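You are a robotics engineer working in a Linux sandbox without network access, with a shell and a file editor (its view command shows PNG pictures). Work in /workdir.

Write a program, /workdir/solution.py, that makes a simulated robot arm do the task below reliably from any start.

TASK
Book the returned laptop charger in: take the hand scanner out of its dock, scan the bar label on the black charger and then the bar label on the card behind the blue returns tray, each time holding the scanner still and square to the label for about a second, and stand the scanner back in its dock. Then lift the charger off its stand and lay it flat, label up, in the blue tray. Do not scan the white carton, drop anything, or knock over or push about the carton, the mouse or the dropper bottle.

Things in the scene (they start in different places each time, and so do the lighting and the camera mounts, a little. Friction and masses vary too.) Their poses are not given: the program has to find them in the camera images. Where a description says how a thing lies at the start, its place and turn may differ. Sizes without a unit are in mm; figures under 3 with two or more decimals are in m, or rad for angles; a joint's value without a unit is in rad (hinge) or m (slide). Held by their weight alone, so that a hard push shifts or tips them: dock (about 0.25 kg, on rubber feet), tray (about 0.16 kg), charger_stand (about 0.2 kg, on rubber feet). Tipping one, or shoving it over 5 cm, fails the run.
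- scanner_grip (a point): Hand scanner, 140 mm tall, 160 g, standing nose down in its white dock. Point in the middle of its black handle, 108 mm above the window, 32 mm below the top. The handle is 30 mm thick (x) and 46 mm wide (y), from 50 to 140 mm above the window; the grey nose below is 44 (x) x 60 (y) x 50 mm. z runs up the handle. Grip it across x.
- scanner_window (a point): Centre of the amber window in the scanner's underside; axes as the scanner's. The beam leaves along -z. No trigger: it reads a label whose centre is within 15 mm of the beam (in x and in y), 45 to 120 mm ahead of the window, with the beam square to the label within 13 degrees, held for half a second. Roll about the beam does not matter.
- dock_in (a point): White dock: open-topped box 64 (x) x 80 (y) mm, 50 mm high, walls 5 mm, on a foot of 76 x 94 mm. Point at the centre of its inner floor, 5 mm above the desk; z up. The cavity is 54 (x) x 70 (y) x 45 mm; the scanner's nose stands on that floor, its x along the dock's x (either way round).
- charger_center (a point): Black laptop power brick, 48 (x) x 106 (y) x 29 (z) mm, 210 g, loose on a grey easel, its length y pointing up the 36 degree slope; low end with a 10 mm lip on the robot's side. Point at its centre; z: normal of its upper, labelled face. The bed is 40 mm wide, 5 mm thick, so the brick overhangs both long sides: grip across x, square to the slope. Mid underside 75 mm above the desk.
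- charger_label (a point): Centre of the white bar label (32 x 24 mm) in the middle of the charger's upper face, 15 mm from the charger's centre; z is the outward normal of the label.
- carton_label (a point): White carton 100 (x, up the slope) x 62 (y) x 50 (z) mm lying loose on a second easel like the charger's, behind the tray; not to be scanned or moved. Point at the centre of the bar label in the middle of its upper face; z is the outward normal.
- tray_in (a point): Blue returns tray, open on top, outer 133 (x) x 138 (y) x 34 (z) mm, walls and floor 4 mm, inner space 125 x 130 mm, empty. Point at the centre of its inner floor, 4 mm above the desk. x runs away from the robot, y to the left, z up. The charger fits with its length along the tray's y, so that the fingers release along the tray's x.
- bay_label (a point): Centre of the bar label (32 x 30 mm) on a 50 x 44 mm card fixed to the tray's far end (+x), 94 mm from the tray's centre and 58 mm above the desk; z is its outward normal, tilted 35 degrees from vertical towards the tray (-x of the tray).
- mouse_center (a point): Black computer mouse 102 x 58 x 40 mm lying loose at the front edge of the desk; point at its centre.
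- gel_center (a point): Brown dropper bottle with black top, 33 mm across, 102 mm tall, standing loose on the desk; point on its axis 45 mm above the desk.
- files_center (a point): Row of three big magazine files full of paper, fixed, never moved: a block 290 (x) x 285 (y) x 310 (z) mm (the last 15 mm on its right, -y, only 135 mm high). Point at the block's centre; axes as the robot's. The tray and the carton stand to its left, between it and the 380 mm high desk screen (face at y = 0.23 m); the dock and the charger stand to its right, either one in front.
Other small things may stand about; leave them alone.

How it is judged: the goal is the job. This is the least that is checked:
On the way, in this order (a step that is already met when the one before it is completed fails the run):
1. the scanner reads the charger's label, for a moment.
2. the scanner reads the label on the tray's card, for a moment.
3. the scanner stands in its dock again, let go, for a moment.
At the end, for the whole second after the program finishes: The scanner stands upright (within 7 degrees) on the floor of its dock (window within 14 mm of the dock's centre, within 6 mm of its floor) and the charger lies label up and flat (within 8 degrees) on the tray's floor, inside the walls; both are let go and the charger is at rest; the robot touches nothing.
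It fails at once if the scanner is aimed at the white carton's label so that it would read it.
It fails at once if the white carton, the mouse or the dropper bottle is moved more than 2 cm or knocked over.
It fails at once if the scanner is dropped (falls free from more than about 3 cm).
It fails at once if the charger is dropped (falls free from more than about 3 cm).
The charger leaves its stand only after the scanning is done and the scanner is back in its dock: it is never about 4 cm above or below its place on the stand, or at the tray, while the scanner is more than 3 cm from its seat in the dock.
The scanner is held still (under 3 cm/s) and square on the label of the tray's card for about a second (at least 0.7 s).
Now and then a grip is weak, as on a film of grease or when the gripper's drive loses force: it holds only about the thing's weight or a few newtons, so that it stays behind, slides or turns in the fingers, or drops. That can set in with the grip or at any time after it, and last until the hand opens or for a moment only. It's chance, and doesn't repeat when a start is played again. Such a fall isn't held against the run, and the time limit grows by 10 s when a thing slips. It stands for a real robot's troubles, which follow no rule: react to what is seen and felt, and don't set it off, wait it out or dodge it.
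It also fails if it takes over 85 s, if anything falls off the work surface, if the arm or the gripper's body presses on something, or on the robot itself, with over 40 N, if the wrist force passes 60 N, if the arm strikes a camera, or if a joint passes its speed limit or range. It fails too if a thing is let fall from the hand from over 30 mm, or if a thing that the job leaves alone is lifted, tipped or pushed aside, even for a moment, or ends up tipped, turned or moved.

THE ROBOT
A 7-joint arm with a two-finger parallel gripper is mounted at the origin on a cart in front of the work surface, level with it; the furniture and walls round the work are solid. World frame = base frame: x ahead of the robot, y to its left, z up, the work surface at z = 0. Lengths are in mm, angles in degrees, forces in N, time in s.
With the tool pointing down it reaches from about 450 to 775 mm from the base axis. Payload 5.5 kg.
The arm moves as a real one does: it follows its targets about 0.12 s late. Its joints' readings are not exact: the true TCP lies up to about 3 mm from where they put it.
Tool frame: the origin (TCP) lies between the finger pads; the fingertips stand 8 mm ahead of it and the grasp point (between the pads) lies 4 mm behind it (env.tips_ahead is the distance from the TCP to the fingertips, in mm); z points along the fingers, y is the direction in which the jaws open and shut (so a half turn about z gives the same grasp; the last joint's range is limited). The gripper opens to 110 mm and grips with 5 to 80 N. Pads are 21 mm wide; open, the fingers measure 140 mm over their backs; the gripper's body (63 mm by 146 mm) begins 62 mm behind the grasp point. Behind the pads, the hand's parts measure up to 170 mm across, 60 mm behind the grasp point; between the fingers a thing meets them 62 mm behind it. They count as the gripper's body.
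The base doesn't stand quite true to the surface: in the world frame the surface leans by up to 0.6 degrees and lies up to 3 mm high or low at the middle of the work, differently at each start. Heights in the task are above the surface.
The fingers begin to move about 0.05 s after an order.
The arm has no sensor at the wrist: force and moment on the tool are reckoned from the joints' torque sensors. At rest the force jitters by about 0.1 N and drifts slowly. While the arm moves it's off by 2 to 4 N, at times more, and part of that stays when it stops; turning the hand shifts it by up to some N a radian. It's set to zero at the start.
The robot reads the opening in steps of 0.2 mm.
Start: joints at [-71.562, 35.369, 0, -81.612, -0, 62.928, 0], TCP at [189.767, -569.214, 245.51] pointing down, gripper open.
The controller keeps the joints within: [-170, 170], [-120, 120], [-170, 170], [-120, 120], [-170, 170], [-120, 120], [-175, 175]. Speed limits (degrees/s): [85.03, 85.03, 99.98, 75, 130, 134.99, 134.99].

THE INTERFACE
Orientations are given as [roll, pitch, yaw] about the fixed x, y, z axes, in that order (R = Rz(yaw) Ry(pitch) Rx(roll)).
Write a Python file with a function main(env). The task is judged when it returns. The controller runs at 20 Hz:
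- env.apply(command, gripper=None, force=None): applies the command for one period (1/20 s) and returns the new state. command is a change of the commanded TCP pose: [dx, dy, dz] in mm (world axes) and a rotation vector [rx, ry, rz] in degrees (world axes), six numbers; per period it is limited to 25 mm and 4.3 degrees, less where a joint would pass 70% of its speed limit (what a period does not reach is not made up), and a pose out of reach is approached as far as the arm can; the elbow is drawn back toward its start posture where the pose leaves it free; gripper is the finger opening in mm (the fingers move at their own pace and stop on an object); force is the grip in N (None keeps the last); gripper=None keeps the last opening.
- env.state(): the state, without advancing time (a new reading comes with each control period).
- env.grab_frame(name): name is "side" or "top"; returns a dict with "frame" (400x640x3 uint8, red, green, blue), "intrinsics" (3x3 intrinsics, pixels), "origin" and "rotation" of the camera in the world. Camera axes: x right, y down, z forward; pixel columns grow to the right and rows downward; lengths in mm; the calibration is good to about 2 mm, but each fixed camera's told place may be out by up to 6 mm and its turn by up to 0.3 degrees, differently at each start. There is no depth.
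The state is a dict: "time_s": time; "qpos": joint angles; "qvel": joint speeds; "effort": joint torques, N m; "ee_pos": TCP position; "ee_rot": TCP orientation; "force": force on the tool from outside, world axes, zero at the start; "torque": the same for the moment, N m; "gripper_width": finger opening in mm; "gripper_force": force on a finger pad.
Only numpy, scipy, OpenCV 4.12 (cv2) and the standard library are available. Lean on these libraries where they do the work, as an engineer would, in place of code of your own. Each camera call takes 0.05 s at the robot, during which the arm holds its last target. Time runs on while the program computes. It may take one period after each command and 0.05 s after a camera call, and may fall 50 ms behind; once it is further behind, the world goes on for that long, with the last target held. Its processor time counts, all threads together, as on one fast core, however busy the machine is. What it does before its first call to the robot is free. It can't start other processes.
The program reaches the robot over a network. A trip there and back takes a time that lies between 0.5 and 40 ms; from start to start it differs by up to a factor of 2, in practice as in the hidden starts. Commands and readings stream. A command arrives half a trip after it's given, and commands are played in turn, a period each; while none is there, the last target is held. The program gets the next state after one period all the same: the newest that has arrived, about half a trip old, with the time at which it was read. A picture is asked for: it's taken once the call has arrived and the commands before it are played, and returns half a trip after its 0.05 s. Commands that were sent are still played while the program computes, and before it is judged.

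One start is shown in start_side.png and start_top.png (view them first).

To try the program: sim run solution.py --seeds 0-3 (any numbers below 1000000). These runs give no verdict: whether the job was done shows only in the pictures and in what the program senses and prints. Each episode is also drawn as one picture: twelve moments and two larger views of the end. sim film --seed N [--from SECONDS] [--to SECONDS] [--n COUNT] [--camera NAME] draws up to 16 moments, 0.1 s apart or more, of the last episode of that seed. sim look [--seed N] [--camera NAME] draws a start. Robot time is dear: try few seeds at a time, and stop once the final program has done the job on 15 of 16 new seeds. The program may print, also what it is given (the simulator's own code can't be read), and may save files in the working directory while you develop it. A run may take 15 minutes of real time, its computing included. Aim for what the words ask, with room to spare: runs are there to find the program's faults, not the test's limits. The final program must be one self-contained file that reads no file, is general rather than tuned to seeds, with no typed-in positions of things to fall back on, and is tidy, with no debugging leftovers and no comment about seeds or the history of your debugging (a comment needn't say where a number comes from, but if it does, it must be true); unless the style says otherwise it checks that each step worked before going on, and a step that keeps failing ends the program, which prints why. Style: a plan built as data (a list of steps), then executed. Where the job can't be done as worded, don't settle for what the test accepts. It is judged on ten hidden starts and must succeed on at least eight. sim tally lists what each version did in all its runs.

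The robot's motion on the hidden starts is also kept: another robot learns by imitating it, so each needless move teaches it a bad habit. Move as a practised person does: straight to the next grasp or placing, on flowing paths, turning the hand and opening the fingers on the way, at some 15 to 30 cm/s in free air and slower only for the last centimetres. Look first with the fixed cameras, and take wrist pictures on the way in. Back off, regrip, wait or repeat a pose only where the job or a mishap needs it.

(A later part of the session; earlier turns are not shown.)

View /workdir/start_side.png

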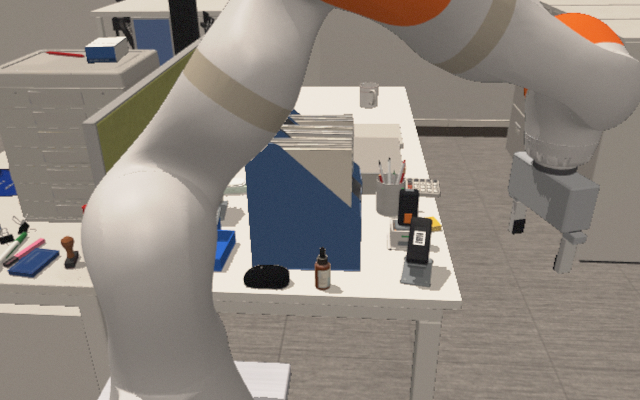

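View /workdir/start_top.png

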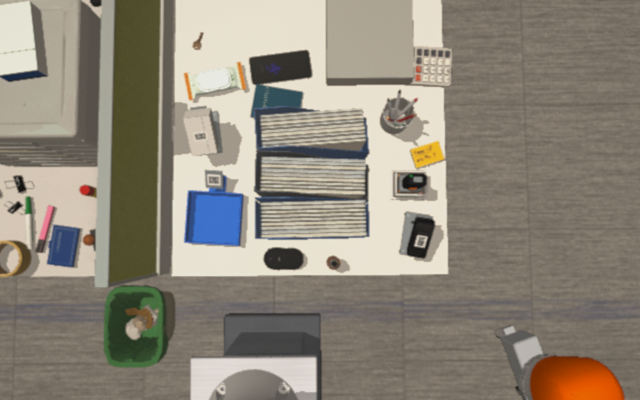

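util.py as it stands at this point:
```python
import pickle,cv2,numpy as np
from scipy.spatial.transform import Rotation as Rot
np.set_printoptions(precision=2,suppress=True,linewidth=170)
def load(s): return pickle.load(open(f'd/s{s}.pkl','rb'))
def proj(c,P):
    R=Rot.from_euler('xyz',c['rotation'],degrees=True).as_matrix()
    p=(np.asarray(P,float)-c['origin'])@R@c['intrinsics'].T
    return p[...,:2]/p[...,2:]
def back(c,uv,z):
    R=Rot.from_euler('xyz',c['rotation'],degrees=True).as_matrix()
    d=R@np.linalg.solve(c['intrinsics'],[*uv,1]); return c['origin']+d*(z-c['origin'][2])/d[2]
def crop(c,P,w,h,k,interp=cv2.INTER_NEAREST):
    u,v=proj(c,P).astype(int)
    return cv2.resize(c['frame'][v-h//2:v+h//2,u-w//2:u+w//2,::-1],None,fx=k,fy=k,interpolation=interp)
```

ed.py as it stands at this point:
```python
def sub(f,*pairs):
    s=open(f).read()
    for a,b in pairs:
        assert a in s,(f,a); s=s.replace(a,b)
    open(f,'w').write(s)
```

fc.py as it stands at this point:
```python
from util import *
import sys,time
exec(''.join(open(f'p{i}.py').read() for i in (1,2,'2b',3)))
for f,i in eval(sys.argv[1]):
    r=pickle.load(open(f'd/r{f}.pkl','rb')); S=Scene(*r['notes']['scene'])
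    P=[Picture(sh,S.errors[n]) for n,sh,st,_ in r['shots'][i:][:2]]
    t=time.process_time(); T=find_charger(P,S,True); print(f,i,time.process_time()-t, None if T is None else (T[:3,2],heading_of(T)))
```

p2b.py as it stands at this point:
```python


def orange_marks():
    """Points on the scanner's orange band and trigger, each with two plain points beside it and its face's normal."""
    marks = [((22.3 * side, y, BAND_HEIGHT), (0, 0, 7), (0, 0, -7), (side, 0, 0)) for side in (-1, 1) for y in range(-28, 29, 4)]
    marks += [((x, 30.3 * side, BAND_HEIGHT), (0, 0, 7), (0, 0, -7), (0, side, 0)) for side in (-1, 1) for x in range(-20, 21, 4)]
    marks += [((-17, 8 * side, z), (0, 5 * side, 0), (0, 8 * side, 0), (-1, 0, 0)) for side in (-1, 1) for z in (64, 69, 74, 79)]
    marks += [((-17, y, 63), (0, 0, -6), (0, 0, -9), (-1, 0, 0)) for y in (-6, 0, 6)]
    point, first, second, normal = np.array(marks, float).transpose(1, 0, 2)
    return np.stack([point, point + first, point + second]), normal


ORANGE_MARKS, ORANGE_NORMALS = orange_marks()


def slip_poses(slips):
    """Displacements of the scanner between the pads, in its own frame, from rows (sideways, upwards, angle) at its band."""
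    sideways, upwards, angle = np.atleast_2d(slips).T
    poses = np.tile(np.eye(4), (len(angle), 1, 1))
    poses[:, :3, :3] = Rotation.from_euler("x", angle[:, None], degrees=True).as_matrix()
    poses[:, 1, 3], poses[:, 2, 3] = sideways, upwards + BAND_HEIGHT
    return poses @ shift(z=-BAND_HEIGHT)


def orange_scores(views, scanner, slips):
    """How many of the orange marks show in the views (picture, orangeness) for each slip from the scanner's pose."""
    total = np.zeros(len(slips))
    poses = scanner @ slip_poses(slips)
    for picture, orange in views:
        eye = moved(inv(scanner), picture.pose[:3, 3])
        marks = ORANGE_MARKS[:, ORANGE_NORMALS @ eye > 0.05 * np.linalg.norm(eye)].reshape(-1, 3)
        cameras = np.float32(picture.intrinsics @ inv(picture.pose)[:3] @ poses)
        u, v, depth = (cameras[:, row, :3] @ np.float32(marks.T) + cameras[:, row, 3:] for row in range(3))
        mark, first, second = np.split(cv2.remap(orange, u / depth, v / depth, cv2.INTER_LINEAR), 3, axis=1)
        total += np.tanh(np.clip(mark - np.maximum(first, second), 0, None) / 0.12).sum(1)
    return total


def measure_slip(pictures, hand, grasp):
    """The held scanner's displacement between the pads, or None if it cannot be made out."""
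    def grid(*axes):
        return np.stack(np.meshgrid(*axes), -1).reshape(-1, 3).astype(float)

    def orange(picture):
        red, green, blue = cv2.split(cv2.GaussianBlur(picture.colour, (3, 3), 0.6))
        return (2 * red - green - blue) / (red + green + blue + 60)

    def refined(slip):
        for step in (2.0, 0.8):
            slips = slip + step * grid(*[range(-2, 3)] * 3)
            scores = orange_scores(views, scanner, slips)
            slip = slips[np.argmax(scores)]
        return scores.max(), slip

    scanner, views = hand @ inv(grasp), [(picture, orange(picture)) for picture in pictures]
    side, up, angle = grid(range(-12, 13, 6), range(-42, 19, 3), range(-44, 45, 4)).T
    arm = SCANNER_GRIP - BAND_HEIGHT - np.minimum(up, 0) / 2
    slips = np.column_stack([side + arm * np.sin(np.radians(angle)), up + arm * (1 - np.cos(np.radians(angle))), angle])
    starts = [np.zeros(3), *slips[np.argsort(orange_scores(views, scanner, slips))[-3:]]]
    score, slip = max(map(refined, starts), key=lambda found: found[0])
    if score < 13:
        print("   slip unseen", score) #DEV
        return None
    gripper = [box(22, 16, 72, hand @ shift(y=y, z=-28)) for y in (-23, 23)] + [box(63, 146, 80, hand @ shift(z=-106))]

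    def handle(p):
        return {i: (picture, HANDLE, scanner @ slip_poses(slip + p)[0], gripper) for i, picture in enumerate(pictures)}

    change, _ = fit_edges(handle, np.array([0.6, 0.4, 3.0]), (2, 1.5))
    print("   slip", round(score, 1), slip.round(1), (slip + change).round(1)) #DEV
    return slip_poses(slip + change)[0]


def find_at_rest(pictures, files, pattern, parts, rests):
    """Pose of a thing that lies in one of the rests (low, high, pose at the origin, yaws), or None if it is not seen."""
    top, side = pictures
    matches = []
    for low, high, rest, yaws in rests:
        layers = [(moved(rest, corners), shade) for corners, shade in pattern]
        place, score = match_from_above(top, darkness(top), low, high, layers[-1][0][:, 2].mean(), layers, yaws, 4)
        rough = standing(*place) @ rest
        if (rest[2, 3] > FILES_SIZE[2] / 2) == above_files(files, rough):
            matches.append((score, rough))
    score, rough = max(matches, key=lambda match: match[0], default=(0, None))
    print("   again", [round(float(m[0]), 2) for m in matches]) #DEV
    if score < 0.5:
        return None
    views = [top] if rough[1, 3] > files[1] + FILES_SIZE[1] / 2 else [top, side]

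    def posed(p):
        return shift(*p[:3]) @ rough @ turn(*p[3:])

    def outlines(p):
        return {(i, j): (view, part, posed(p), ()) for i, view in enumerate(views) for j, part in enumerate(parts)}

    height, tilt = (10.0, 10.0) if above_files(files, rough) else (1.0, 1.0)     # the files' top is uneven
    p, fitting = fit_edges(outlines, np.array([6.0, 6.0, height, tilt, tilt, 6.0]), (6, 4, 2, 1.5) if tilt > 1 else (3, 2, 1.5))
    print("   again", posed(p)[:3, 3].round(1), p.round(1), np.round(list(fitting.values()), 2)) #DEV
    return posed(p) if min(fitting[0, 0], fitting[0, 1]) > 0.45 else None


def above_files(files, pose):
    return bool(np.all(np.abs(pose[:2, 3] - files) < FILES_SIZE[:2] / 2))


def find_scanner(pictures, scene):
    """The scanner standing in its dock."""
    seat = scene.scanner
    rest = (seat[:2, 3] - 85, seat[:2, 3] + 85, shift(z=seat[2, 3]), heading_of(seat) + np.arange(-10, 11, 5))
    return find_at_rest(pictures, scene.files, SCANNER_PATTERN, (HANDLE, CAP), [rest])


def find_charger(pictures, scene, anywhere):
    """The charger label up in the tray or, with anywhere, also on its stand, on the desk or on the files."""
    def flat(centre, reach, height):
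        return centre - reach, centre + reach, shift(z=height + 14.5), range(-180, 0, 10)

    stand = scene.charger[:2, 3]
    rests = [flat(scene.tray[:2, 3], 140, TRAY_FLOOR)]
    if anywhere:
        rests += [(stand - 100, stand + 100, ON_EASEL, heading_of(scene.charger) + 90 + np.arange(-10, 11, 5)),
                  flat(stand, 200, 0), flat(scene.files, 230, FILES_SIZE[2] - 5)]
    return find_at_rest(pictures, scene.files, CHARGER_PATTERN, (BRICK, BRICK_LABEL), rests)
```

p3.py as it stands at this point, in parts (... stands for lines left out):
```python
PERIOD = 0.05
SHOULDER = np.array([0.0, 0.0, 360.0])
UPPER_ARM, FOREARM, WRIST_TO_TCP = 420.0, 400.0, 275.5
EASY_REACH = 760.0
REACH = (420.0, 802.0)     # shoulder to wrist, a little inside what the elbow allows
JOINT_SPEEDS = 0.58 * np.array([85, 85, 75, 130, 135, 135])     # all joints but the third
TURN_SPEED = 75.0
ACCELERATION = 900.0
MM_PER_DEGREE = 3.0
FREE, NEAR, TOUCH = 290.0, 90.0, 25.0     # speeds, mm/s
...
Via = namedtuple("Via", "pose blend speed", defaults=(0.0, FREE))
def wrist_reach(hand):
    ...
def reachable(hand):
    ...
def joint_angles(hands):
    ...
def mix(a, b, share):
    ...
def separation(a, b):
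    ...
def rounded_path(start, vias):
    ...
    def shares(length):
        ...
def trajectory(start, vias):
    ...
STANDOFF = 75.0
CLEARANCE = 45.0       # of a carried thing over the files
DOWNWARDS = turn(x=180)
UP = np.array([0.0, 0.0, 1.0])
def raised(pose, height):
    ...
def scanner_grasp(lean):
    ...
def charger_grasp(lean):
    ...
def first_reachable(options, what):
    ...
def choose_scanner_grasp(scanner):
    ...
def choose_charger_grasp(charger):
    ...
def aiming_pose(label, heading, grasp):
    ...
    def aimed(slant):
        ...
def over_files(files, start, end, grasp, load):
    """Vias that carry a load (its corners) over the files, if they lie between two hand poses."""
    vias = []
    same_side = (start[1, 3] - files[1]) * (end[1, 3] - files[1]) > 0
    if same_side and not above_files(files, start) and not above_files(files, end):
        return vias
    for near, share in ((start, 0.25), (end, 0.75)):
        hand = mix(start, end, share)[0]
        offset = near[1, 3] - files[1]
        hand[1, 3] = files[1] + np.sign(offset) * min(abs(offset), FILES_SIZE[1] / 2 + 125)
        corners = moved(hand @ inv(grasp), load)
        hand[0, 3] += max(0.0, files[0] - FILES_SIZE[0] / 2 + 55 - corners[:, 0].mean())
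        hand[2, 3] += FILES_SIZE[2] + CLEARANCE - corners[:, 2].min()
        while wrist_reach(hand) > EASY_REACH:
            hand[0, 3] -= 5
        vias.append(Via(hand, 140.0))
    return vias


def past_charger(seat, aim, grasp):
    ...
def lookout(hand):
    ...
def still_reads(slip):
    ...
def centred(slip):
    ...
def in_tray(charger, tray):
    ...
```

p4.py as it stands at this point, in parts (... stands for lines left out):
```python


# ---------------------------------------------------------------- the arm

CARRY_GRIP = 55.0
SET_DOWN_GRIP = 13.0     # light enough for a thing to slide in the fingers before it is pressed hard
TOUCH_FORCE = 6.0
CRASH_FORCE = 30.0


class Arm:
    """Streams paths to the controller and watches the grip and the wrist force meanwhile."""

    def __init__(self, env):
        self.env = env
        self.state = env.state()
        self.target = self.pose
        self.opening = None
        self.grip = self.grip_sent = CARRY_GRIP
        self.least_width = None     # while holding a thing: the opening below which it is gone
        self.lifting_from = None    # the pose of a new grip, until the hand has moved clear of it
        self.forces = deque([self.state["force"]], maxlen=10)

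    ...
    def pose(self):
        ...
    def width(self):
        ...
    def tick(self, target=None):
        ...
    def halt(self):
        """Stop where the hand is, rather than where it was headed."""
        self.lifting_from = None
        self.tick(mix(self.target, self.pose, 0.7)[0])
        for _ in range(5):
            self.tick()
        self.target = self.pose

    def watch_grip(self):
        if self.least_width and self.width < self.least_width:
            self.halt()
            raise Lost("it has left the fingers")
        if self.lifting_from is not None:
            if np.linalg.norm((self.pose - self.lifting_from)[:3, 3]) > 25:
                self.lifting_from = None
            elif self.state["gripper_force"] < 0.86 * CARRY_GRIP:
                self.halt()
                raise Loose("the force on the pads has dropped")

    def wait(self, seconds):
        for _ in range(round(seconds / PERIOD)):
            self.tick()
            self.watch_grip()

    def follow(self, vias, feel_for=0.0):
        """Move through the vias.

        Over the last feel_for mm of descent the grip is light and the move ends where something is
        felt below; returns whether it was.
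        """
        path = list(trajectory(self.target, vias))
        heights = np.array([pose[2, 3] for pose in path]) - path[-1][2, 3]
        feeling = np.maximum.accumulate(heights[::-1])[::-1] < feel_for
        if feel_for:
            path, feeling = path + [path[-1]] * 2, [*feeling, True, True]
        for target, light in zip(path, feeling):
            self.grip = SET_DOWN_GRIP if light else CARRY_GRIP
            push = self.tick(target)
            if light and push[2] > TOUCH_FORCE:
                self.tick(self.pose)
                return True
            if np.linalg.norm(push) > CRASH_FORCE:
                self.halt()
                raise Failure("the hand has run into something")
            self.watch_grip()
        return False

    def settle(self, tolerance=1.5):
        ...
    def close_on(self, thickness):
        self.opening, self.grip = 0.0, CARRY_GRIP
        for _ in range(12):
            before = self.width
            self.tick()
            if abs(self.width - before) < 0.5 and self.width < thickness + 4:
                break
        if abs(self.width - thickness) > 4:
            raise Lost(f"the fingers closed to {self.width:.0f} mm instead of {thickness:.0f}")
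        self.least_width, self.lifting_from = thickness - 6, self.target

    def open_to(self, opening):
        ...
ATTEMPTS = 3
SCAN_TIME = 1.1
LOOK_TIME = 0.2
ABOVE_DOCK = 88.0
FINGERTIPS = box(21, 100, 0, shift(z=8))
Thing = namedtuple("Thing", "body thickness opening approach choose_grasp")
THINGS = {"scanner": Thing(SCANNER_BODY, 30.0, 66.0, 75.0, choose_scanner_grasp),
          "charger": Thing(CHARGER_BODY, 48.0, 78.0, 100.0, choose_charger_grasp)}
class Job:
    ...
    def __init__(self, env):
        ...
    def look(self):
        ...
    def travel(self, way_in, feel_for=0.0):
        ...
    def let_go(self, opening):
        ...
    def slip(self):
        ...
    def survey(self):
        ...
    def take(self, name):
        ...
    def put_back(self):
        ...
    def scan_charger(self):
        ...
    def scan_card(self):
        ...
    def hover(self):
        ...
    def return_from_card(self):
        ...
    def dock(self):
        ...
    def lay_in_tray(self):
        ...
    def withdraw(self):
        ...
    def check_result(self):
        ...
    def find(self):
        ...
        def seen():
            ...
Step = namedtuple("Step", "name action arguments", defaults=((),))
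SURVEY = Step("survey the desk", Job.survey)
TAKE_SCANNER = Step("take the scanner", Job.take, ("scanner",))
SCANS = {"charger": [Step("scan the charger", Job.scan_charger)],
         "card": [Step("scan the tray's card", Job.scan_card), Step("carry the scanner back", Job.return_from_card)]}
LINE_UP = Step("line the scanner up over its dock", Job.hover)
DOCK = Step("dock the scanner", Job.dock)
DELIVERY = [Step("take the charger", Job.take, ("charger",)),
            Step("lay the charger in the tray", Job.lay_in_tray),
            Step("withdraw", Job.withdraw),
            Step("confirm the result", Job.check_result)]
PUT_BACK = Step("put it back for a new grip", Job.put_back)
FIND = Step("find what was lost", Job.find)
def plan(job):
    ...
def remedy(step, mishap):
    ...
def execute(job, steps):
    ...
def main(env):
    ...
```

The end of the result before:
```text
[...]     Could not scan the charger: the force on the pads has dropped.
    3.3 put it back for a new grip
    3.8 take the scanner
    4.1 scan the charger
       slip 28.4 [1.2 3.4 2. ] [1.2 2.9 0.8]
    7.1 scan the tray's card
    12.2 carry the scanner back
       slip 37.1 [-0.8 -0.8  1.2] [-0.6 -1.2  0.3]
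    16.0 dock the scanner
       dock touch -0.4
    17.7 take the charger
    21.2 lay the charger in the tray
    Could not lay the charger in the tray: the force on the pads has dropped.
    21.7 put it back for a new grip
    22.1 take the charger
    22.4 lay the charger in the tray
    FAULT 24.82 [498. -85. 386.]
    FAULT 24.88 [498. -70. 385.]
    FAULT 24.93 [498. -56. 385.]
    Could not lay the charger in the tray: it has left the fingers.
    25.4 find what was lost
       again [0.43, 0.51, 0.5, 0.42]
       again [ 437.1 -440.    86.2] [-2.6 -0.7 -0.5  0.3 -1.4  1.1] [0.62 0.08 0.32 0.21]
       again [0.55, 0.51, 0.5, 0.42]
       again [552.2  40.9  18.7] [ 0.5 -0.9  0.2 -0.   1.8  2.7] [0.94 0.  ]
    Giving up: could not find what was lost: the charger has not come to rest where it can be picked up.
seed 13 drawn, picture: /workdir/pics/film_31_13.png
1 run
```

```bash
cd /workdir; python3 - <<'E'
from util import *
r=pickle.load(open('d/r13.pkl','rb'))
for c,g,f,s in r['log']:
    t=s['time_s']
    if 2.7<t<4.5 or 21.1<t<22.7: print('%.2f'%t,s['ee_pos'],s['force'],round(s['gripper_width'],1),round(s['gripper_force'],1),round(f))
cv2.imwrite('t.png',cv2.resize(r['shots'][-2][1]['frame'][60:330,130:480,::-1],None,fx=3,fy=3))
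E
```

View /workdir/t.png

```text
2.73 [ 585.29 -415.41  106.48] [ 1.93 -0.3   2.53] 59.0 0.0 55
2.77 [ 585.32 -415.44  106.37] [ 2.08 -0.22  2.37] 43.1 0.0 55
2.83 [ 585.34 -415.45  106.35] [ 3.79 -1.04  1.51] 29.8 54.7 55
2.88 [ 585.32 -415.44  106.28] [ 2.2  -0.15  1.97] 29.8 54.7 55
2.92 [ 585.32 -415.45  106.3 ] [ 2.11 -0.02  1.33] 29.8 54.7 55
2.98 [ 585.3  -415.43  106.65] [2.71 0.3  0.08] 29.8 54.7 55
3.02 [ 585.26 -415.39  107.97] [ 1.73  0.34 -0.36] 29.8 31.1 55
3.08 [ 585.23 -415.37  110.65] [ 2.06 -0.25  0.38] 30.0 28.1 55
3.12 [ 585.44 -415.55  112.21] [ 2.94 -0.02  2.79] 30.0 27.8 55
3.17 [ 585.4  -415.53  111.47] [ 1.99 -0.3  -0.44] 30.0 27.8 55
3.23 [ 585.29 -415.42  110.77] [ 1.68 -0.36 -1.33] 30.0 27.8 55
3.27 [ 585.27 -415.39  110.47] [ 2.06 -0.41 -0.6 ] 30.0 27.8 55
3.33 [ 585.25 -415.39  110.37] [ 2.3  -0.45 -0.52] 30.0 27.8 55
3.38 [ 585.25 -415.4   110.34] [ 2.37 -0.46 -0.23] 30.0 27.8 41
3.42 [ 585.3  -415.43  110.03] [ 2.69 -0.02  0.35] 29.8 30.9 31
3.48 [ 585.34 -415.46  109.14] [ 1.62 -0.35  0.55] 30.0 23.2 23
3.52 [ 585.34 -415.47  107.9 ] [ 2.17 -0.99  0.56] 30.0 17.4 17
3.58 [ 585.33 -415.45  106.96] [ 2.24 -1.17 -0.06] 30.0 13.1 13
3.62 [ 585.33 -415.44  106.53] [ 2.95 -1.4   2.68] 30.0 13.0 13
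3.67 [ 585.37 -415.46  106.42] [ 2.8  -1.08  1.73] 36.8 0.0 13
3.73 [ 585.37 -415.47  106.37] [ 2.61 -1.14  1.64] 52.5 0.0 13
3.77 [ 585.36 -415.47  106.35] [ 2.68 -1.    1.42] 61.2 0.0 13
3.83 [ 585.38 -415.48  106.34] [ 2.82 -1.18  1.53] 64.4 0.0 55
3.88 [ 585.38 -415.48  106.34] [ 2.73 -1.13  1.54] 65.3 0.0 55
3.92 [ 585.39 -415.48  106.34] [ 2.68 -1.    1.55] 59.0 0.0 55
3.98 [ 585.38 -415.49  106.34] [ 2.68 -1.03  1.71] 43.1 0.0 55
4.03 [ 585.38 -415.48  106.35] [ 3.18 -1.38  2.31] 29.8 55.0 55
4.08 [ 585.37 -415.49  106.35] [ 2.61 -1.17  1.63] 29.8 55.0 55
4.12 [ 585.37 -415.48  106.37] [ 2.65 -1.08  1.13] 29.8 55.0 55
4.17 [ 585.34 -415.46  106.71] [ 2.38 -0.84 -1.19] 29.8 55.0 55
4.22 [ 585.3  -415.41  108.  ] [ 2.43 -0.27 -1.31] 29.8 55.0 55
4.28 [ 585.27 -415.38  110.84] [ 2.79 -0.95 -2.03] 29.8 55.0 55
4.33 [ 585.24 -415.37  115.64] [ 2.67 -1.36 -2.69] 29.8 55.0 55
4.38 [ 585.27 -415.37  122.32] [ 1.66 -0.47 -2.4 ] 29.8 55.0 55
4.42 [ 585.32 -415.43  130.26] [ 2.52 -1.24 -1.45] 29.8 55.0 55
4.47 [ 585.38 -415.48  138.77] [ 1.38 -0.02 -1.09] 29.8 55.0 55
21.12 [ 433.36 -453.04   88.25] [ 0.51 -2.85 -0.64] 55.2 0.0 55
21.18 [ 433.36 -453.09   88.22] [-0.56 -2.47  1.14] 46.7 55.0 55
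21.23 [ 433.36 -453.07   88.22] [-0.97 -2.42  1.53] 46.7 55.0 55
21.27 [ 433.36 -453.06   88.23] [-0.54 -2.37  0.4 ] 46.7 55.0 55
21.32 [ 433.3  -453.03   88.56] [ 0.83 -2.52 -3.49] 46.7 55.0 55
21.38 [ 433.27 -452.98   89.94] [ 0.15 -2.15 -4.32] 46.9 25.8 55
21.43 [ 433.24 -452.94   92.74] [-0.18 -1.89 -1.33] 46.9 22.6 55
21.48 [ 433.43 -453.16   94.21] [ 1.48 -2.66 -0.32] 46.9 22.2 55
21.52 [ 433.36 -453.13   93.48] [ 1.29 -2.32 -2.88] 46.9 22.2 55
21.57 [ 433.28 -453.03   92.84] [ 1.14 -2.45 -2.93] 46.9 22.2 55
21.62 [ 433.27 -452.98   92.55] [ 0.94 -2.61 -2.8 ] 46.9 22.2 55
21.68 [ 433.27 -452.97   92.44] [ 0.99 -2.48 -2.73] 46.9 22.2 55
21.73 [ 433.27 -452.98   92.39] [ 0.66 -2.53 -2.21] 46.9 22.2 41
21.77 [ 433.3  -453.02   92.06] [ 1.1  -2.59 -1.91] 46.9 30.9 31
21.82 [ 433.33 -453.07   91.1 ] [ 1.72 -2.91 -1.89] 46.9 23.2 23
21.88 [ 433.33 -453.08   89.81] [ 1.4  -2.24 -2.46] 46.9 17.4 17
21.93 [ 433.31 -453.05   88.84] [ 1.54 -2.38 -2.61] 46.9 13.1 13
21.98 [ 433.31 -453.05   88.37] [ 1.6  -2.52 -1.8 ] 46.9 13.0 13
22.02 [ 433.35 -453.07   88.23] [ 1.7  -2.59 -0.29] 53.7 0.0 13
22.07 [ 433.37 -453.1    88.19] [ 1.62 -2.66 -0.06] 68.0 0.0 13
22.12 [ 433.39 -453.09   88.17] [ 1.82 -2.69  0.01] 74.5 0.0 55
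22.18 [ 433.39 -453.09   88.16] [ 2.14 -2.6  -0.04] 76.7 0.0 55
22.23 [ 433.38 -453.11   88.15] [ 1.99 -2.69 -0.06] 70.7 0.0 55
22.27 [ 433.38 -453.11   88.15] [ 2.08 -2.42  0.05] 54.9 0.0 55
22.32 [ 433.39 -453.1    88.15] [ 1.78 -2.43  0.5 ] 46.7 55.0 55
22.38 [ 433.38 -453.09   88.15] [ 2.   -2.44  0.32] 46.7 55.0 55
22.43 [ 433.38 -453.1    88.17] [ 2.37 -2.56 -1.12] 46.7 55.0 55
22.48 [ 433.33 -453.05   88.53] [ 1.41 -2.74 -2.61] 46.7 55.0 55
22.52 [ 433.29 -453.01   89.91] [ 0.98 -2.78 -3.73] 46.7 55.0 55
22.57 [ 433.25 -452.97   92.88] [ 0.26 -1.97 -5.5 ] 46.7 55.0 55
22.62 [ 433.23 -452.96   97.88] [-0.17 -3.04 -6.66] 46.7 55.0 55
22.68 [ 433.25 -453.    104.76] [ 1.24 -3.02 -5.37] 46.7 55.0 55
```

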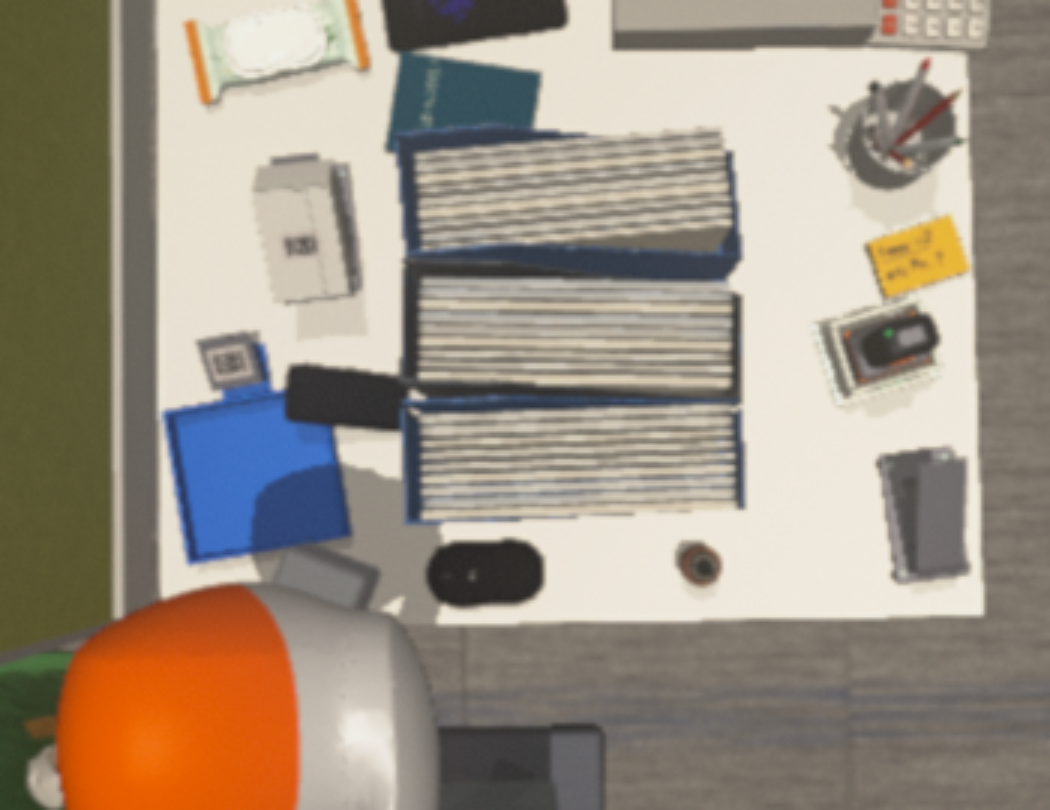

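```bash
cd /workdir; python3 - <<'E'
from ed import sub
sub('p2b.py',("(6, 4, 2, 1.5) if tilt > 1 else (3, 2, 1.5)","(4, 3, 2, 1.5)"))
sub('p3.py',('''        hand = mix(start, end, share)[0]
''','''        if moved(near @ inv(grasp), load)[:, 2].min() > FILES_SIZE[2] + CLEARANCE:
            continue
        hand = mix(start, end, share)[0]
'''))
s=open('p4.py').read()
a=s.index('    def watch_grip'); b=s.index('    def wait')
s=s[:a]+'''    def watch_grip(self):
        """React to a held thing that is gone, or to a grip that slackens."""
        if self.least_width is None:
            return
        if self.width < self.least_width:
            self.halt()
            raise Lost("it has left the fingers")
        if self.lifting_from is not None and separation(self.pose, self.lifting_from) > 25:
            self.lifting_from = None
        if self.state["gripper_force"] < 0.86 * min(self.grip_sent, CARRY_GRIP):
            if self.lifting_from is not None:
                self.halt()
                raise Loose("the force on the pads has dropped")
            self.firm_grip = FULL_GRIP

'''+s[b:]
open('p4.py','w').write(s)
sub('p4.py',("CARRY_GRIP = 55.0\n","CARRY_GRIP = 55.0\nFULL_GRIP = 80.0\n"),("self.grip = self.grip_sent = CARRY_GRIP","self.grip = self.grip_sent = self.firm_grip = CARRY_GRIP"),
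("if light else CARRY_GRIP","if light else self.firm_grip"),("self.opening, self.grip = 0.0, CARRY_GRIP","self.opening = 0.0\n        self.grip = self.firm_grip = CARRY_GRIP"),
("""            before = self.width
            self.tick()
            if abs(self.width - before) < 0.5 and self.width < thickness + 4:""","""            before = self.width
            self.tick()
            if abs(self.width - before) < 0.5 and self.width < thickness + 4:"""))
E
python3 fc.py '[(2,-2),(1,-6),(12,-4),(3,0)]'
cat > fin.sh <<'E'
cat p1.py p2.py p2b.py p3.py p4.py | grep -v '#DEV' > solution.py
E
sh fin.sh; cat solution.py; awk 'length>120' solution.py
```

```text
   again [0.36, 0.41, 0.57]
   again [468.7 -88.3 325.5] [-1.3 -0.3  6.  -0.3  0.4 -2.7] [0.8  1.   0.59 1.  ]
2 -2 0.21255160800000006 (array([ 0.01, -0.  ,  1.  ]), np.float64(-52.6545584420699))
   again [0.34, 0.59, 0.45, 0.43]
   again [ 585.7 -391.6   86.1] [-2.5 -1.8 -0.6 -0.5 -1.3 -4.1] [0.67 1.   0.91 1.  ]
1 -6 0.18916883800000006 (array([-0.53, -0.23,  0.81]), np.float64(-67.99207712441002))
   again [0.3, 0.58, 0.49, 0.84]
   again [537.5 -74.1 324. ] [-0.5 -0.1  4.5 -0.2  0.  -1.6] [0.95 1.   0.75 1.  ]
12 -4 0.17906880800000002 (array([0., 0., 1.]), np.float64(-31.647280027949144))
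   again [0.32, 0.78, 0.62, 0.43]
   again [ 416.6 -453.7   83.2] [-1.7 -1.8 -3.6  0.1  0.2 -0. ] [1. 1. 1. 1.]
3 0 0.17140977700000004 (array([-0.59, -0.01,  0.81]), np.float64(-89.05658883272906))
"""Book a returned charger in: scan it and the tray's card, dock the scanner, lay the charger in the tray.

Lengths are in mm, angles in degrees, and poses are 4x4 matrices in the robot's base frame.
"""
from collections import Counter, deque, namedtuple
from itertools import product

import cv2
import numpy as np
from scipy.ndimage import gaussian_filter1d, map_coordinates
from scipy.spatial.transform import Rotation

cv2.setNumThreads(1)


class Failure(Exception):
    """The job cannot go on; the message says why."""


class Mishap(Exception):
    """A step did not work, but may be tried again."""


class Lost(Mishap):
    """The thing is not in the fingers, or not where it was put."""


class Loose(Mishap):
    """The grip has slackened just as the thing was lifted."""


class Slipped(Mishap):
    """The scanner has slid or turned in the fingers."""


# ---------------------------------------------------------------- geometry

def shift(x=0.0, y=0.0, z=0.0):
    pose = np.eye(4)
    pose[:3, 3] = x, y, z
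    return pose


def turn(x=0.0, y=0.0, z=0.0):
    """Pose of a rotation vector."""
    pose = np.eye(4)
    pose[:3, :3] = cv2.Rodrigues(np.radians([x, y, z], dtype=float))[0]
    return pose


def pose_from(position, roll_pitch_yaw):
    pose = shift(*position)
    pose[:3, :3] = Rotation.from_euler("xyz", roll_pitch_yaw, degrees=True).as_matrix()
    return pose


def rotation_between(a, b):
    """Rotation vector, in world axes, that turns pose a into pose b."""
    return Rotation.from_matrix(b[:3, :3] @ a[:3, :3].T).as_rotvec(degrees=True)


def heading_of(pose):
    return np.degrees(np.arctan2(pose[1, 0], pose[0, 0]))


def moved(pose, points):
    return np.asarray(points, float) @ pose[:3, :3].T + pose[:3, 3]


def box(x, y, z, at=np.eye(4)):
    """Corners of a box (or of a rectangle, if one size is zero) centred on a pose."""
    return moved(at, np.unique(list(product((-x / 2, x / 2), (-y / 2, y / 2), (-z / 2, z / 2))), axis=0))


inv = np.linalg.inv

# ---------------------------------------------------------------- shapes of the things

# A convex part whose outline shows in a picture: corners of its core, radius of its rounded edges,
# its shade against what surrounds it, and the picture's channel that shows this best.
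Part = namedtuple("Part", "corners radius shade channel", defaults=("value",))
DARK, EITHER, BRIGHT = 1, 0, -1

SCANNER_GRIP = 106.0
SCANNER_TOP = 140.0
BAND_HEIGHT = 41.0
DOCK_FLOOR = 5.0
HANDLE = Part(box(14, 30, 75, shift(z=94)), 7.6, DARK)
DOCK_MOUTH = Part(box(54, 70, 0, shift(z=45)), 0.0, DARK)
CAP = Part(box(14, 22, 0, shift(z=SCANNER_TOP)), 0.0, BRIGHT)
SCANNER_BODY = box(44, 60, SCANNER_TOP, shift(z=SCANNER_TOP / 2))

CHARGER_SLOPE = 36.0
CHARGER_BODY = box(48, 106, 29)
CHARGER_LABEL = shift(z=15)
ON_EASEL = shift(z=75) @ turn(z=-90) @ turn(x=CHARGER_SLOPE) @ shift(z=14.5)
BRICK = Part(box(36, 94, 17), 5.2, DARK)
BRICK_LABEL = Part(box(24, 32, 0, CHARGER_LABEL), 1.0, BRIGHT)

TRAY_FLOOR = 4.0
CARD_LABEL = shift(94, 0, 58) @ turn(y=-35)
TRAY = Part(box(133, 138, 34, shift(z=17)), -0.4, DARK, "red")

FILES_SIZE = np.array([290.0, 285.0, 310.0])

# Parts of the robot itself, which show how far the cameras' told poses are out.
PLATE_FRONT = np.array([[149.2, 145, 0], [149.2, -145, 0]])
PLATE_LEFT = np.array([[145.0, 159, 0], [50, 159, 0]])
PAD = Part(box(22, 0, 27, shift(z=-4)), 0.0, DARK)


# ---------------------------------------------------------------- seeing

class Picture:
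    """One camera frame with its pose, corrected by an estimated error (shift, rotation vector)."""

    def __init__(self, shot, error=np.zeros(6)):
        self.colour = shot["frame"].astype(np.float32)
        self.red, self.green, self.blue = cv2.split(self.colour)
        self.value = np.maximum(np.maximum(self.red, self.green), self.blue)
        self.intrinsics = np.asarray(shot["intrinsics"], float)
        self.told = pose_from(shot["origin"], shot["rotation"])
        self.correct(error)

    def correct(self, error):
        self.pose = shift(*error[:3]) @ self.told @ turn(*error[3:])

    def project(self, points):
        seen = (np.asarray(points, float) - self.pose[:3, 3]) @ (self.pose[:3, :3] @ self.intrinsics.T)
        return seen[..., :2] / seen[..., 2:]

    def pixels_per_mm(self, points):
        return self.intrinsics[0, 0] / ((points - self.pose[:3, 3]) @ self.pose[:3, 2])

    def plan_view(self, image, xs, ys, z):
        """The image resampled on the level plane at height z: rows along xs, columns along ys."""
        x, y = np.meshgrid(xs, ys, indexing="ij")
        uv = self.project(np.dstack([x, y, np.full(x.shape, z)])).astype(np.float32)
        return cv2.remap(image, uv[..., 0], uv[..., 1], cv2.INTER_LINEAR, borderMode=cv2.BORDER_REPLICATE)

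    def covers(self, corners, pixels, margin):
        """Which pixels lie within margin of the outline of these corners, or inside it."""
        hull = cv2.convexHull(self.project(corners).astype(np.float32))
        return np.array([cv2.pointPolygonTest(hull, (float(u), float(v)), True) > -margin for u, v in pixels], bool)


EDGE_SPACING = 3.0     # pixels between samples of an outline
MIN_CONTRAST = 5.0     # grey levels per pixel


class Outline:
    """Samples along the outline of a part, as one picture sees it at a pose."""

    def __init__(self, picture, part, pose, hidden_by=()):
        self.picture, self.part = picture, part
        uv = picture.project(moved(pose, part.corners))
        ring = cv2.convexHull(uv.astype(np.float32), returnPoints=False).ravel()
        sides = [(0, 1)] if len(uv) == 2 else zip(ring, np.roll(ring, -1))
        points, normals = [np.empty((0, 3))], [np.empty((0, 2))]
        for a, b in sides:
            along = uv[b] - uv[a]
            length = np.hypot(*along)
            count = int(length / EDGE_SPACING)
            if count:
                share = (np.arange(count)[:, None] + 1.0) / (count + 1)
                points.append(part.corners[a] + share * (part.corners[b] - part.corners[a]))
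                normals.append(np.tile([along[1] / length, -along[0] / length], (count, 1)))
        self.points, self.normals = np.vstack(points), np.vstack(normals)
        for corners in hidden_by:
            self.keep(~picture.covers(corners, self.pixels(pose), 1.5))

    def keep(self, chosen):
        self.points, self.normals = self.points[chosen], self.normals[chosen]

    def pixels(self, pose):
        world = moved(pose, self.points)
        grow = self.part.radius * self.picture.pixels_per_mm(world)
        return self.picture.project(world) + grow[:, None] * self.normals

    def slopes(self, pose, offsets):
        """Contrast of the expected kind across the outline, at these offsets from each sample."""
        along = self.normals[:, ::-1] * [-1, 1]
        at = (self.pixels(pose)[:, None, None] + offsets[None, :, None, None] * self.normals[:, None, None]
              + np.array([-1.0, 0, 1])[:, None] * along[:, None, None])
        image, across = getattr(self.picture, self.part.channel), 0.6 * self.normals[:, None, None]
        outer, inner = (map_coordinates(image, [uv[..., 1], uv[..., 0]], order=1, mode="nearest").mean(2)
                        for uv in (at + across, at - across))
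        slope = (outer - inner) / 1.2
        return slope * self.part.shade if self.part.shade else np.abs(slope)

    def snap(self, pose, reach):
        """Find the picture's edge within reach pixels of each sample; returns the share found."""
        offsets = np.arange(-reach - 1, reach + 1.01, 0.25)
        slope = gaussian_filter1d(self.slopes(pose, offsets), 1.5, axis=1)
        peaks = (slope >= np.roll(slope, 1, 1)) & (slope >= np.roll(slope, -1, 1)) & (np.abs(offsets) <= reach)
        best = np.argmax(peaks * slope * np.exp(-0.5 * (offsets / reach) ** 2), axis=1)
        rows = np.arange(len(best))
        found = peaks[rows, best] & (slope[rows, best] > MIN_CONTRAST)
        weight = np.clip(slope - 0.6 * slope[rows, best, None], 0, None) * (np.abs(offsets - offsets[best, None]) <= 1)
        offset = (weight @ offsets) / np.maximum(weight.sum(1), 1e-9)
        self.edges = (self.pixels(pose) + offset[:, None] * self.normals)[found]
        self.keep(found)
        return found.mean() if len(found) else 0.0

    def misfit(self, pose):
        return np.sum((self.pixels(pose) - self.edges) * self.normals, axis=1)


PLAN_STEP = 2.0
EDGE_NOISE = 0.4       # pixels


def fit_edges(model, spread, reaches):
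    """Fit a model's parameters, which start at zero and are expected within spread, to the pictures' edges.

    model(parameters) gives {name: (picture, part, pose, hidden_by)}.
    Returns the parameters and, by name, the share of each outline that lies on an edge.
    """
    estimate = np.zeros(len(spread))
    for reach in reaches:
        start = model(estimate)
        outlines = {name: Outline(*view) for name, view in start.items()}
        found = {name: outlines[name].snap(view[2], reach) for name, view in start.items()}

        def misfits(parameters):
            return [outlines[name].misfit(view[2]) for name, view in model(parameters).items()]

        base = np.concatenate(misfits(estimate))
        jacobian = np.array([np.concatenate(misfits(estimate + 0.01 * step)) - base
                             for step in np.diag(spread)]).T / 0.01
        change = np.zeros(len(spread))
        for scale in np.geomspace(max(reach, 2.0), 0.6, 8):
            weight = 1 / (1 + ((base + jacobian @ change) / scale) ** 2) / EDGE_NOISE ** 2
            change = -np.linalg.solve(jacobian.T * weight @ jacobian + np.eye(len(spread)),
                                      jacobian.T * weight @ base + estimate / spread)
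        estimate = estimate + change * spread
    fitting = {name: found[name] * np.mean(np.abs(misfit) < 1) if len(misfit) else 0.0
               for name, misfit in zip(outlines, misfits(estimate))}
    return estimate, fitting


def plan_axes(low, high):
    return [np.arange(a, b, PLAN_STEP) for a, b in zip(low, high)]


def match_from_above(top, image, low, high, height, layers, yaws, border=0.0):
    """Best place (x, y, yaw) and score, between low and high, for a pattern seen from above.

    The pattern is given as layers (corners in the thing's frame, shade 0..1) on a ground of shade 0;
    only the pixels within border of it count.
    """
    xs, ys = plan_axes(low, high)
    view = top.plan_view(image, xs, ys, height)
    middle = shift(xs.mean(), ys.mean())
    eye = top.pose[:3, 3]
    best = (-np.inf, None)
    for yaw in yaws:
        flat = []
        for corners, _ in layers:
            rays = moved(middle @ turn(z=yaw), corners) - eye
            flat.append((eye + rays * (height - eye[2]) / rays[:, 2:] - middle[:3, 3])[:, :2] / PLAN_STEP)
        half = np.ceil(np.abs(np.vstack(flat)).max(0) + border / PLAN_STEP + 1).astype(int)
        pattern, mask = np.zeros((2, *(2 * half + 1)), np.uint8)
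        for points, (_, shade) in zip(flat, layers):
            hull = cv2.convexHull(np.round(16 * (points + half)[:, ::-1]).astype(np.int32))
            cv2.fillConvexPoly(pattern, hull, int(255 * shade), cv2.LINE_AA, 4)
            cv2.fillConvexPoly(mask, hull, 1, cv2.LINE_8, 4)
        mask = cv2.dilate(mask, np.ones((2 * int(border / PLAN_STEP) + 1,) * 2, np.uint8)).astype(np.float32)
        pattern = cv2.GaussianBlur(pattern.astype(np.float32), (0, 0), 0.7)
        pattern = (pattern - (pattern * mask).sum() / mask.sum()) * mask
        sums = [cv2.matchTemplate(a, b, cv2.TM_CCORR) for a, b in ((view, pattern), (view, mask), (view ** 2, mask))]
        variance = np.maximum(sums[2] - sums[1] ** 2 / mask.sum(), 0) + mask.sum() * MIN_CONTRAST ** 2
        scores = sums[0] / np.sqrt(variance) / np.linalg.norm(pattern)
        row, column = np.unravel_index(np.argmax(scores), scores.shape)
        if scores[row, column] > best[0]:
            best = (scores[row, column], np.array([xs[row + half[0]], ys[column + half[1]], yaw]))
    return best[1], best[0]


def find_files(top):
    """Centre (x, y) of the magazine files, from the stripes that their paper shows from above."""
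    xs, ys = plan_axes((300, -600), (900, 230))
    view = top.plan_view(top.red, xs, ys, FILES_SIZE[2] - 10)
    stripes = np.abs(cv2.Sobel(view, cv2.CV_32F, 0, 2)) - np.abs(cv2.Sobel(view, cv2.CV_32F, 2, 0))
    score = cv2.blur(np.clip(stripes, -20, 20), (int(220 / PLAN_STEP), int(270 / PLAN_STEP)))
    row, column = np.unravel_index(np.argmax(score), score.shape)
    return np.array([xs[row], ys[column]])


def darkness(top):
    return -40 * np.log(top.value + 10)


def blueness(top):
    return np.clip(top.blue - top.red, 0, 60)


SCANNER_PATTERN = [(DOCK_MOUTH.corners, 0.35), (box(26, 42, 88, shift(z=95)), 1.0), (CAP.corners, 0.25)]
CHARGER_PATTERN = [(box(46, 102, 25), 1.0), (BRICK_LABEL.corners, 0.0), (box(13, 24, 0, CHARGER_LABEL), 0.35)]


def standing(x, y, yaw, z=0.0):
    return shift(x, y, z) @ turn(z=yaw)


Scene = namedtuple("Scene", "scanner charger tray files errors")


def survey(top, side, hand, opening):
    """Locate the things, and the cameras' errors, in one joint fit to both pictures."""
    files = find_files(top)
    right = (300, -600), (780, files[1] - 100)
    left = (300, files[1] + 100), (750, 260)
    on_easel = [(moved(ON_EASEL, corners), shade) for corners, shade in CHARGER_PATTERN]
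    rough = {
        "scanner": match_from_above(top, darkness(top), *right, 130, SCANNER_PATTERN, range(-40, 41, 5), 4),
        "charger": match_from_above(top, darkness(top), *right, 95, on_easel, range(-40, 41, 5), 4),
        "tray": match_from_above(top, blueness(top), *left, 25, [(TRAY.corners, 1.0)], range(-24, 25, 4), 10),
    }
    for name, (_, score) in rough.items():
        if score < 0.5:
            raise Failure(f"the {name} cannot be found in the top picture")
    far_side = np.sign(hand[:3, 1] @ side.pose[:3, 2])
    pad = hand @ shift(y=far_side * opening / 2)

    def plate(error):
        top.correct(error)
        return {"plate front": (top, Part(PLATE_FRONT, 0.0, BRIGHT), np.eye(4), ()),
                "plate left": (top, Part(PLATE_LEFT, 0.0, EITHER), np.eye(4), ())}
< truncated lines 342-727 >
... @property
    def width(self):
        return self.state["gripper_width"]

    def tick(self, target=None):
        """One control period; returns the force that has newly come on the hand."""
        target = self.target if target is None else target
        command = [*(target[:3, 3] - self.target[:3, 3]), *rotation_between(self.target, target)]
        self.grip_sent = max(self.grip, 0.75 * self.grip_sent)     # eased off, never dropped at once
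        self.state = self.env.apply(command, self.opening, self.grip_sent)
        self.target = target
        push = self.state["force"] - np.median(self.forces, axis=0)
        self.forces.append(self.state["force"])
        return push

    def halt(self):
        """Stop where the hand is, rather than where it was headed."""
        self.lifting_from = None
        self.tick(mix(self.target, self.pose, 0.7)[0])
        for _ in range(5):
            self.tick()
        self.target = self.pose

    def watch_grip(self):
        """React to a held thing that is gone, or to a grip that slackens."""
        if self.least_width is None:
            return
        if self.width < self.least_width:
            self.halt()
            raise Lost("it has left the fingers")
        if self.lifting_from is not None and separation(self.pose, self.lifting_from) > 25:
            self.lifting_from = None
        if self.state["gripper_force"] < 0.86 * min(self.grip_sent, CARRY_GRIP):
            if self.lifting_from is not None:
                self.halt()
                raise Loose("the force on the pads has dropped")
            self.firm_grip = FULL_GRIP

    def wait(self, seconds):
        for _ in range(round(seconds / PERIOD)):
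            self.tick()
            self.watch_grip()

    def follow(self, vias, feel_for=0.0):
        """Move through the vias.

        Over the last feel_for mm of descent the grip is light and the move ends where something is
        felt below; returns whether it was.
        """
        path = list(trajectory(self.target, vias))
        heights = np.array([pose[2, 3] for pose in path]) - path[-1][2, 3]
        feeling = np.maximum.accumulate(heights[::-1])[::-1] < feel_for
        if feel_for:
            path, feeling = path + [path[-1]] * 2, [*feeling, True, True]
        for target, light in zip(path, feeling):
            self.grip = SET_DOWN_GRIP if light else self.firm_grip
            push = self.tick(target)
            if light and push[2] > TOUCH_FORCE:
                self.tick(self.pose)
                return True
            if np.linalg.norm(push) > CRASH_FORCE:
                self.halt()
                raise Failure("the hand has run into something")
            self.watch_grip()
        return False

    def settle(self, tolerance=1.5):
        """Wait for the arm to catch up with its target, and make up what the controller cut short."""
        for _ in range(3):
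            for _ in range(8):
                if separation(self.pose, self.target) < tolerance:
                    return
                self.wait(PERIOD)
            goal, self.target = self.target, self.pose
            self.follow([Via(goal, 0.0, NEAR)])
        raise Failure("the arm cannot reach its target")

    def close_on(self, thickness):
        self.opening = 0.0
        self.grip = self.firm_grip = CARRY_GRIP
        for _ in range(12):
            before = self.width
            self.tick()
            if abs(self.width - before) < 0.5 and self.width < thickness + 4:
                break
        if abs(self.width - thickness) > 4:
            raise Lost(f"the fingers closed to {self.width:.0f} mm instead of {thickness:.0f}")
        self.least_width, self.lifting_from = thickness - 6, self.target

    def open_to(self, opening):
        self.opening, self.least_width, self.lifting_from = opening, None, None
        for _ in range(20):
            self.tick()
            if self.width > opening - 12:
                return
        raise Failure("the fingers do not open")


# ---------------------------------------------------------------- the steps

ATTEMPTS = 3
SCAN_TIME = 1.1
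LOOK_TIME = 0.2
ABOVE_DOCK = 88.0
FINGERTIPS = box(21, 100, 0, shift(z=8))
Thing = namedtuple("Thing", "body thickness opening approach choose_grasp")
THINGS = {"scanner": Thing(SCANNER_BODY, 30.0, 66.0, 75.0, choose_scanner_grasp),
          "charger": Thing(CHARGER_BODY, 48.0, 78.0, 100.0, choose_charger_grasp)}


class Job:
    """What is known of the scene and of the job's progress, and the actions that the plan is made of."""

    def __init__(self, env):
        self.env = env
        self.arm = Arm(env)
        self.scene = None
        self.places = {}          # where the scanner and the charger were last seen or put
        self.seat = None          # the scanner's pose in its dock
        self.unscanned = ["charger", "card"]
        self.delivered = False
        self.thing = None         # the one last reached for
        self.grasp = np.eye(4)    # the hand in the held thing's frame
        self.load = FINGERTIPS
        self.way_out = []         # vias that the next move starts with

    def look(self):
        return [Picture(self.env.grab_frame(name), self.scene.errors[name] if self.scene else np.zeros(6))
                for name in ("top", "side")]

    def travel(self, way_in, feel_for=0.0):
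        """One flowing move: out of the last place, over the files if they are in the way, and in."""
        start = self.way_out[-1].pose if self.way_out else self.arm.target
        vias = self.way_out + over_files(self.scene.files, start, way_in[0].pose, self.grasp, self.load) + way_in
        self.way_out = []
        return self.arm.follow(vias, feel_for)

    def let_go(self, opening):
        self.arm.open_to(opening)
        self.grasp, self.load = np.eye(4), FINGERTIPS
        self.way_out = [Via(raised(self.arm.target, 75), 35.0, 2 * NEAR)]

    def slip(self):
        """Look at the held scanner; if it has moved in the fingers, note the new grasp and return the slip."""
        slip = measure_slip(self.look(), self.arm.target, self.grasp)
        if slip is None:
            raise Slipped("the scanner is not seen where the fingers should hold it")
        if centred(slip) and abs(slip[2, 3]) < 6:
            return None
        self.grasp = inv(slip) @ self.grasp
        return slip

    def survey(self):
        self.scene = survey(*self.look(), self.arm.pose, self.arm.width)
        self.places = {"scanner": self.scene.scanner, "charger": self.scene.charger}
        self.seat = self.scene.scanner

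    def take(self, name):
        thing, place = THINGS[name], self.places[name]
        grasp = thing.choose_grasp(place)
        self.thing, self.arm.opening = name, thing.opening
        hand = place @ grasp
        if np.linalg.norm((hand - self.arm.target)[:2, 3]) < 20:
            self.way_out = []
            self.travel([Via(hand, 0.0, 2 * NEAR)])
        else:
            self.travel([Via(raised(hand, thing.approach), 45.0), Via(hand, 0.0, 2 * NEAR)])
        self.arm.settle(3.0)
        self.arm.close_on(thing.thickness)
        self.grasp, self.load = grasp, thing.body
        self.way_out = [Via(raised(hand, 80), 30.0, 2 * NEAR)]

    def put_back(self):
        hand = self.places[self.thing] @ self.grasp
        self.way_out = []
        self.travel([Via(hand, 0.0, 0.6 * NEAR)], feel_for=100)
        self.let_go(THINGS[self.thing].opening)

    def scan_charger(self):
        aim = aiming_pose(self.places["charger"] @ CHARGER_LABEL, heading_of(self.seat), self.grasp)
        self.travel([past_charger(self.seat, aim, self.grasp), Via(aim @ self.grasp)])
        self.arm.settle()
        self.arm.wait(SCAN_TIME - LOOK_TIME)
        slip = self.slip()
        if slip is not None and not still_reads(slip):
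            self.way_out = [Via(raised(self.arm.target, 80), 50.0)]
            raise Slipped("the scanner has slipped off its aim")
        self.unscanned.remove("charger")

    def scan_card(self):
        """The arm hides the scanner here, so this scan only counts once the grip has been checked on return."""
        aim = aiming_pose(self.scene.tray @ CARD_LABEL, heading_of(self.scene.tray) + 90, self.grasp)
        self.travel([Via(aim @ self.grasp)])
        self.arm.settle()
        self.arm.wait(SCAN_TIME)

    def hover(self):
        """Line the scanner up over its dock; returns how far it had slipped in the fingers."""
        before = self.grasp
        for _ in range(ATTEMPTS):
            above = raised(self.seat, ABOVE_DOCK) @ self.grasp
            from_afar = np.linalg.norm((above - self.arm.target)[:2, 3]) > 100
            self.travel([Via(raised(above, 60), 60.0), Via(above)] if from_afar else [Via(above)])
            self.arm.settle(2.5)
            slip = self.slip()
            if slip is None or centred(slip):
                break
        return before @ inv(self.grasp)

    def return_from_card(self):
        if not still_reads(self.hover()):
            raise Slipped("the scanner has slipped, so it may have missed the card")
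        self.unscanned.remove("card")

    def dock(self):
        for next_try in (4, -8, 4, None):
            hand = self.seat @ self.grasp
            touched = self.travel([Via(raised(hand, 52), 0.0, 2 * NEAR), Via(raised(hand, 40), 0.0, 0.6 * NEAR),
                                   Via(raised(hand, 5), 0.0, NEAR), Via(raised(hand, -7), 0.0, TOUCH)], feel_for=88)
            if self.arm.target[2, 3] - hand[2, 3] < 28:
                self.let_go(THINGS["scanner"].opening)
                self.places["scanner"] = self.seat
                if not touched:
                    raise Lost("the dock's floor was not felt")
                return
            if next_try is None:
                raise Failure("the scanner keeps catching on the dock's rim")
            # An end of the rim swings the nose towards itself; a long side does not, so both ways are tried.
            swing = self.hover()[1, 3]
            self.seat = self.seat @ (shift(y=-5 * np.sign(swing)) if abs(swing) > 4 else shift(x=next_try))
            self.arm.follow([Via(raised(self.seat, ABOVE_DOCK) @ self.grasp)])

    def lay_in_tray(self):
        end_for_end = not -135 < heading_of(self.places["charger"]) < 90
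        hand = self.scene.tray @ standing(0, 0, 180 * end_for_end, TRAY_FLOOR + 14.5) @ self.grasp
        self.travel([Via(raised(hand, 130), 60.0), Via(raised(hand, 36), 0.0, 2 * NEAR),
                     Via(raised(hand, 7), 0.0, NEAR), Via(raised(hand, -8), 0.0, TOUCH)], feel_for=48)
        self.let_go(72.0)

    def withdraw(self):
        self.travel([Via(lookout(self.arm.target))])
        self.arm.settle(10.0)

    def check_result(self):
        pictures = self.look()
        place = find_charger(pictures, self.scene, anywhere=False)
        if place is None or not in_tray(place, self.scene.tray):
            raise Lost("the charger is not lying flat in the tray")
        if find_scanner(pictures, self.scene) is None:
            raise Failure("the scanner is not seen in its dock")

    def find(self):
        """Open the hand and see where the thing is, drawing back for a clear view if need be."""
        def seen():
            pictures = self.look()
            if self.thing == "scanner":
                return find_scanner(pictures, self.scene)
            return find_charger(pictures, self.scene, anywhere=True)

        self.let_go(THINGS[self.thing].opening)
        self.arm.wait(0.15)
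        place = seen()
        if place is None:
            self.withdraw()
            place = seen()
        if place is None:
            raise Failure(f"the {self.thing} has not come to rest where it can be picked up")
        self.places[self.thing] = place
        if self.thing == "charger" and in_tray(place, self.scene.tray):
            self.delivered = True


# ---------------------------------------------------------------- the plan

Step = namedtuple("Step", "name action arguments", defaults=((),))

SURVEY = Step("survey the desk", Job.survey)
TAKE_SCANNER = Step("take the scanner", Job.take, ("scanner",))
SCANS = {"charger": [Step("scan the charger", Job.scan_charger)],
         "card": [Step("scan the tray's card", Job.scan_card), Step("carry the scanner back", Job.return_from_card)]}
LINE_UP = Step("line the scanner up over its dock", Job.hover)
DOCK = Step("dock the scanner", Job.dock)
DELIVERY = [Step("take the charger", Job.take, ("charger",)),
            Step("lay the charger in the tray", Job.lay_in_tray),
            Step("withdraw", Job.withdraw),
            Step("confirm the result", Job.check_result)]
PUT_BACK = Step("put it back for a new grip", Job.put_back)
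FIND = Step("find what was lost", Job.find)


def plan(job):
    """The steps that remain to be done, starting with an empty hand."""
    steps = []
    if job.unscanned:
        steps += [TAKE_SCANNER, *(step for label in job.unscanned for step in SCANS[label]), DOCK]
    return steps + DELIVERY * (not job.delivered)


def remedy(step, mishap):
    """The steps that empty the hand and establish where the thing is after a mishap."""
    if isinstance(mishap, Lost):
        return [FIND]
    if isinstance(mishap, Loose):
        return [PUT_BACK]
    return [DOCK] if step.action is Job.return_from_card else [LINE_UP, DOCK]


def execute(job, steps):
    """Run the steps in turn; returns the step and the mishap that stopped them, if any."""
    for step in steps:
        try:
            step.action(job, *step.arguments)
        except Mishap as mishap:
            print(f"Could not {step.name}: {mishap}.")
            return step, mishap
        except Failure as failure:
            raise Failure(f"could not {step.name}: {failure}") from None
    return None


def main(env):
    job, failures = Job(env), Counter()
    try:
        trouble = execute(job, [SURVEY] + plan(job))
        while trouble:
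            step, mishap = trouble
            failures[step.name] += 1
            if failures[step.name] == ATTEMPTS:
                raise Failure(f"could not {step.name} in {ATTEMPTS} attempts")
            trouble = execute(job, remedy(step, mishap)) or execute(job, plan(job))
    except Failure as failure:
        print(f"Giving up: {failure}.")
    else:
        print("The charger is booked in.")
    marks = [((22.3 * side, y, BAND_HEIGHT), (0, 0, 7), (0, 0, -7), (side, 0, 0)) for side in (-1, 1) for y in range(-28, 29, 4)]
    marks += [((x, 30.3 * side, BAND_HEIGHT), (0, 0, 7), (0, 0, -7), (0, side, 0)) for side in (-1, 1) for x in range(-20, 21, 4)]
    marks += [((-17, 8 * side, z), (0, 5 * side, 0), (0, 8 * side, 0), (-1, 0, 0)) for side in (-1, 1) for z in (64, 69, 74, 79)]
    """Displacements of the scanner between the pads, in its own frame, from rows (sideways, upwards, angle) at its band."""
    """Pose of a thing that lies in one of the rests (low, high, pose at the origin, yaws), or None if it is not seen."""
```

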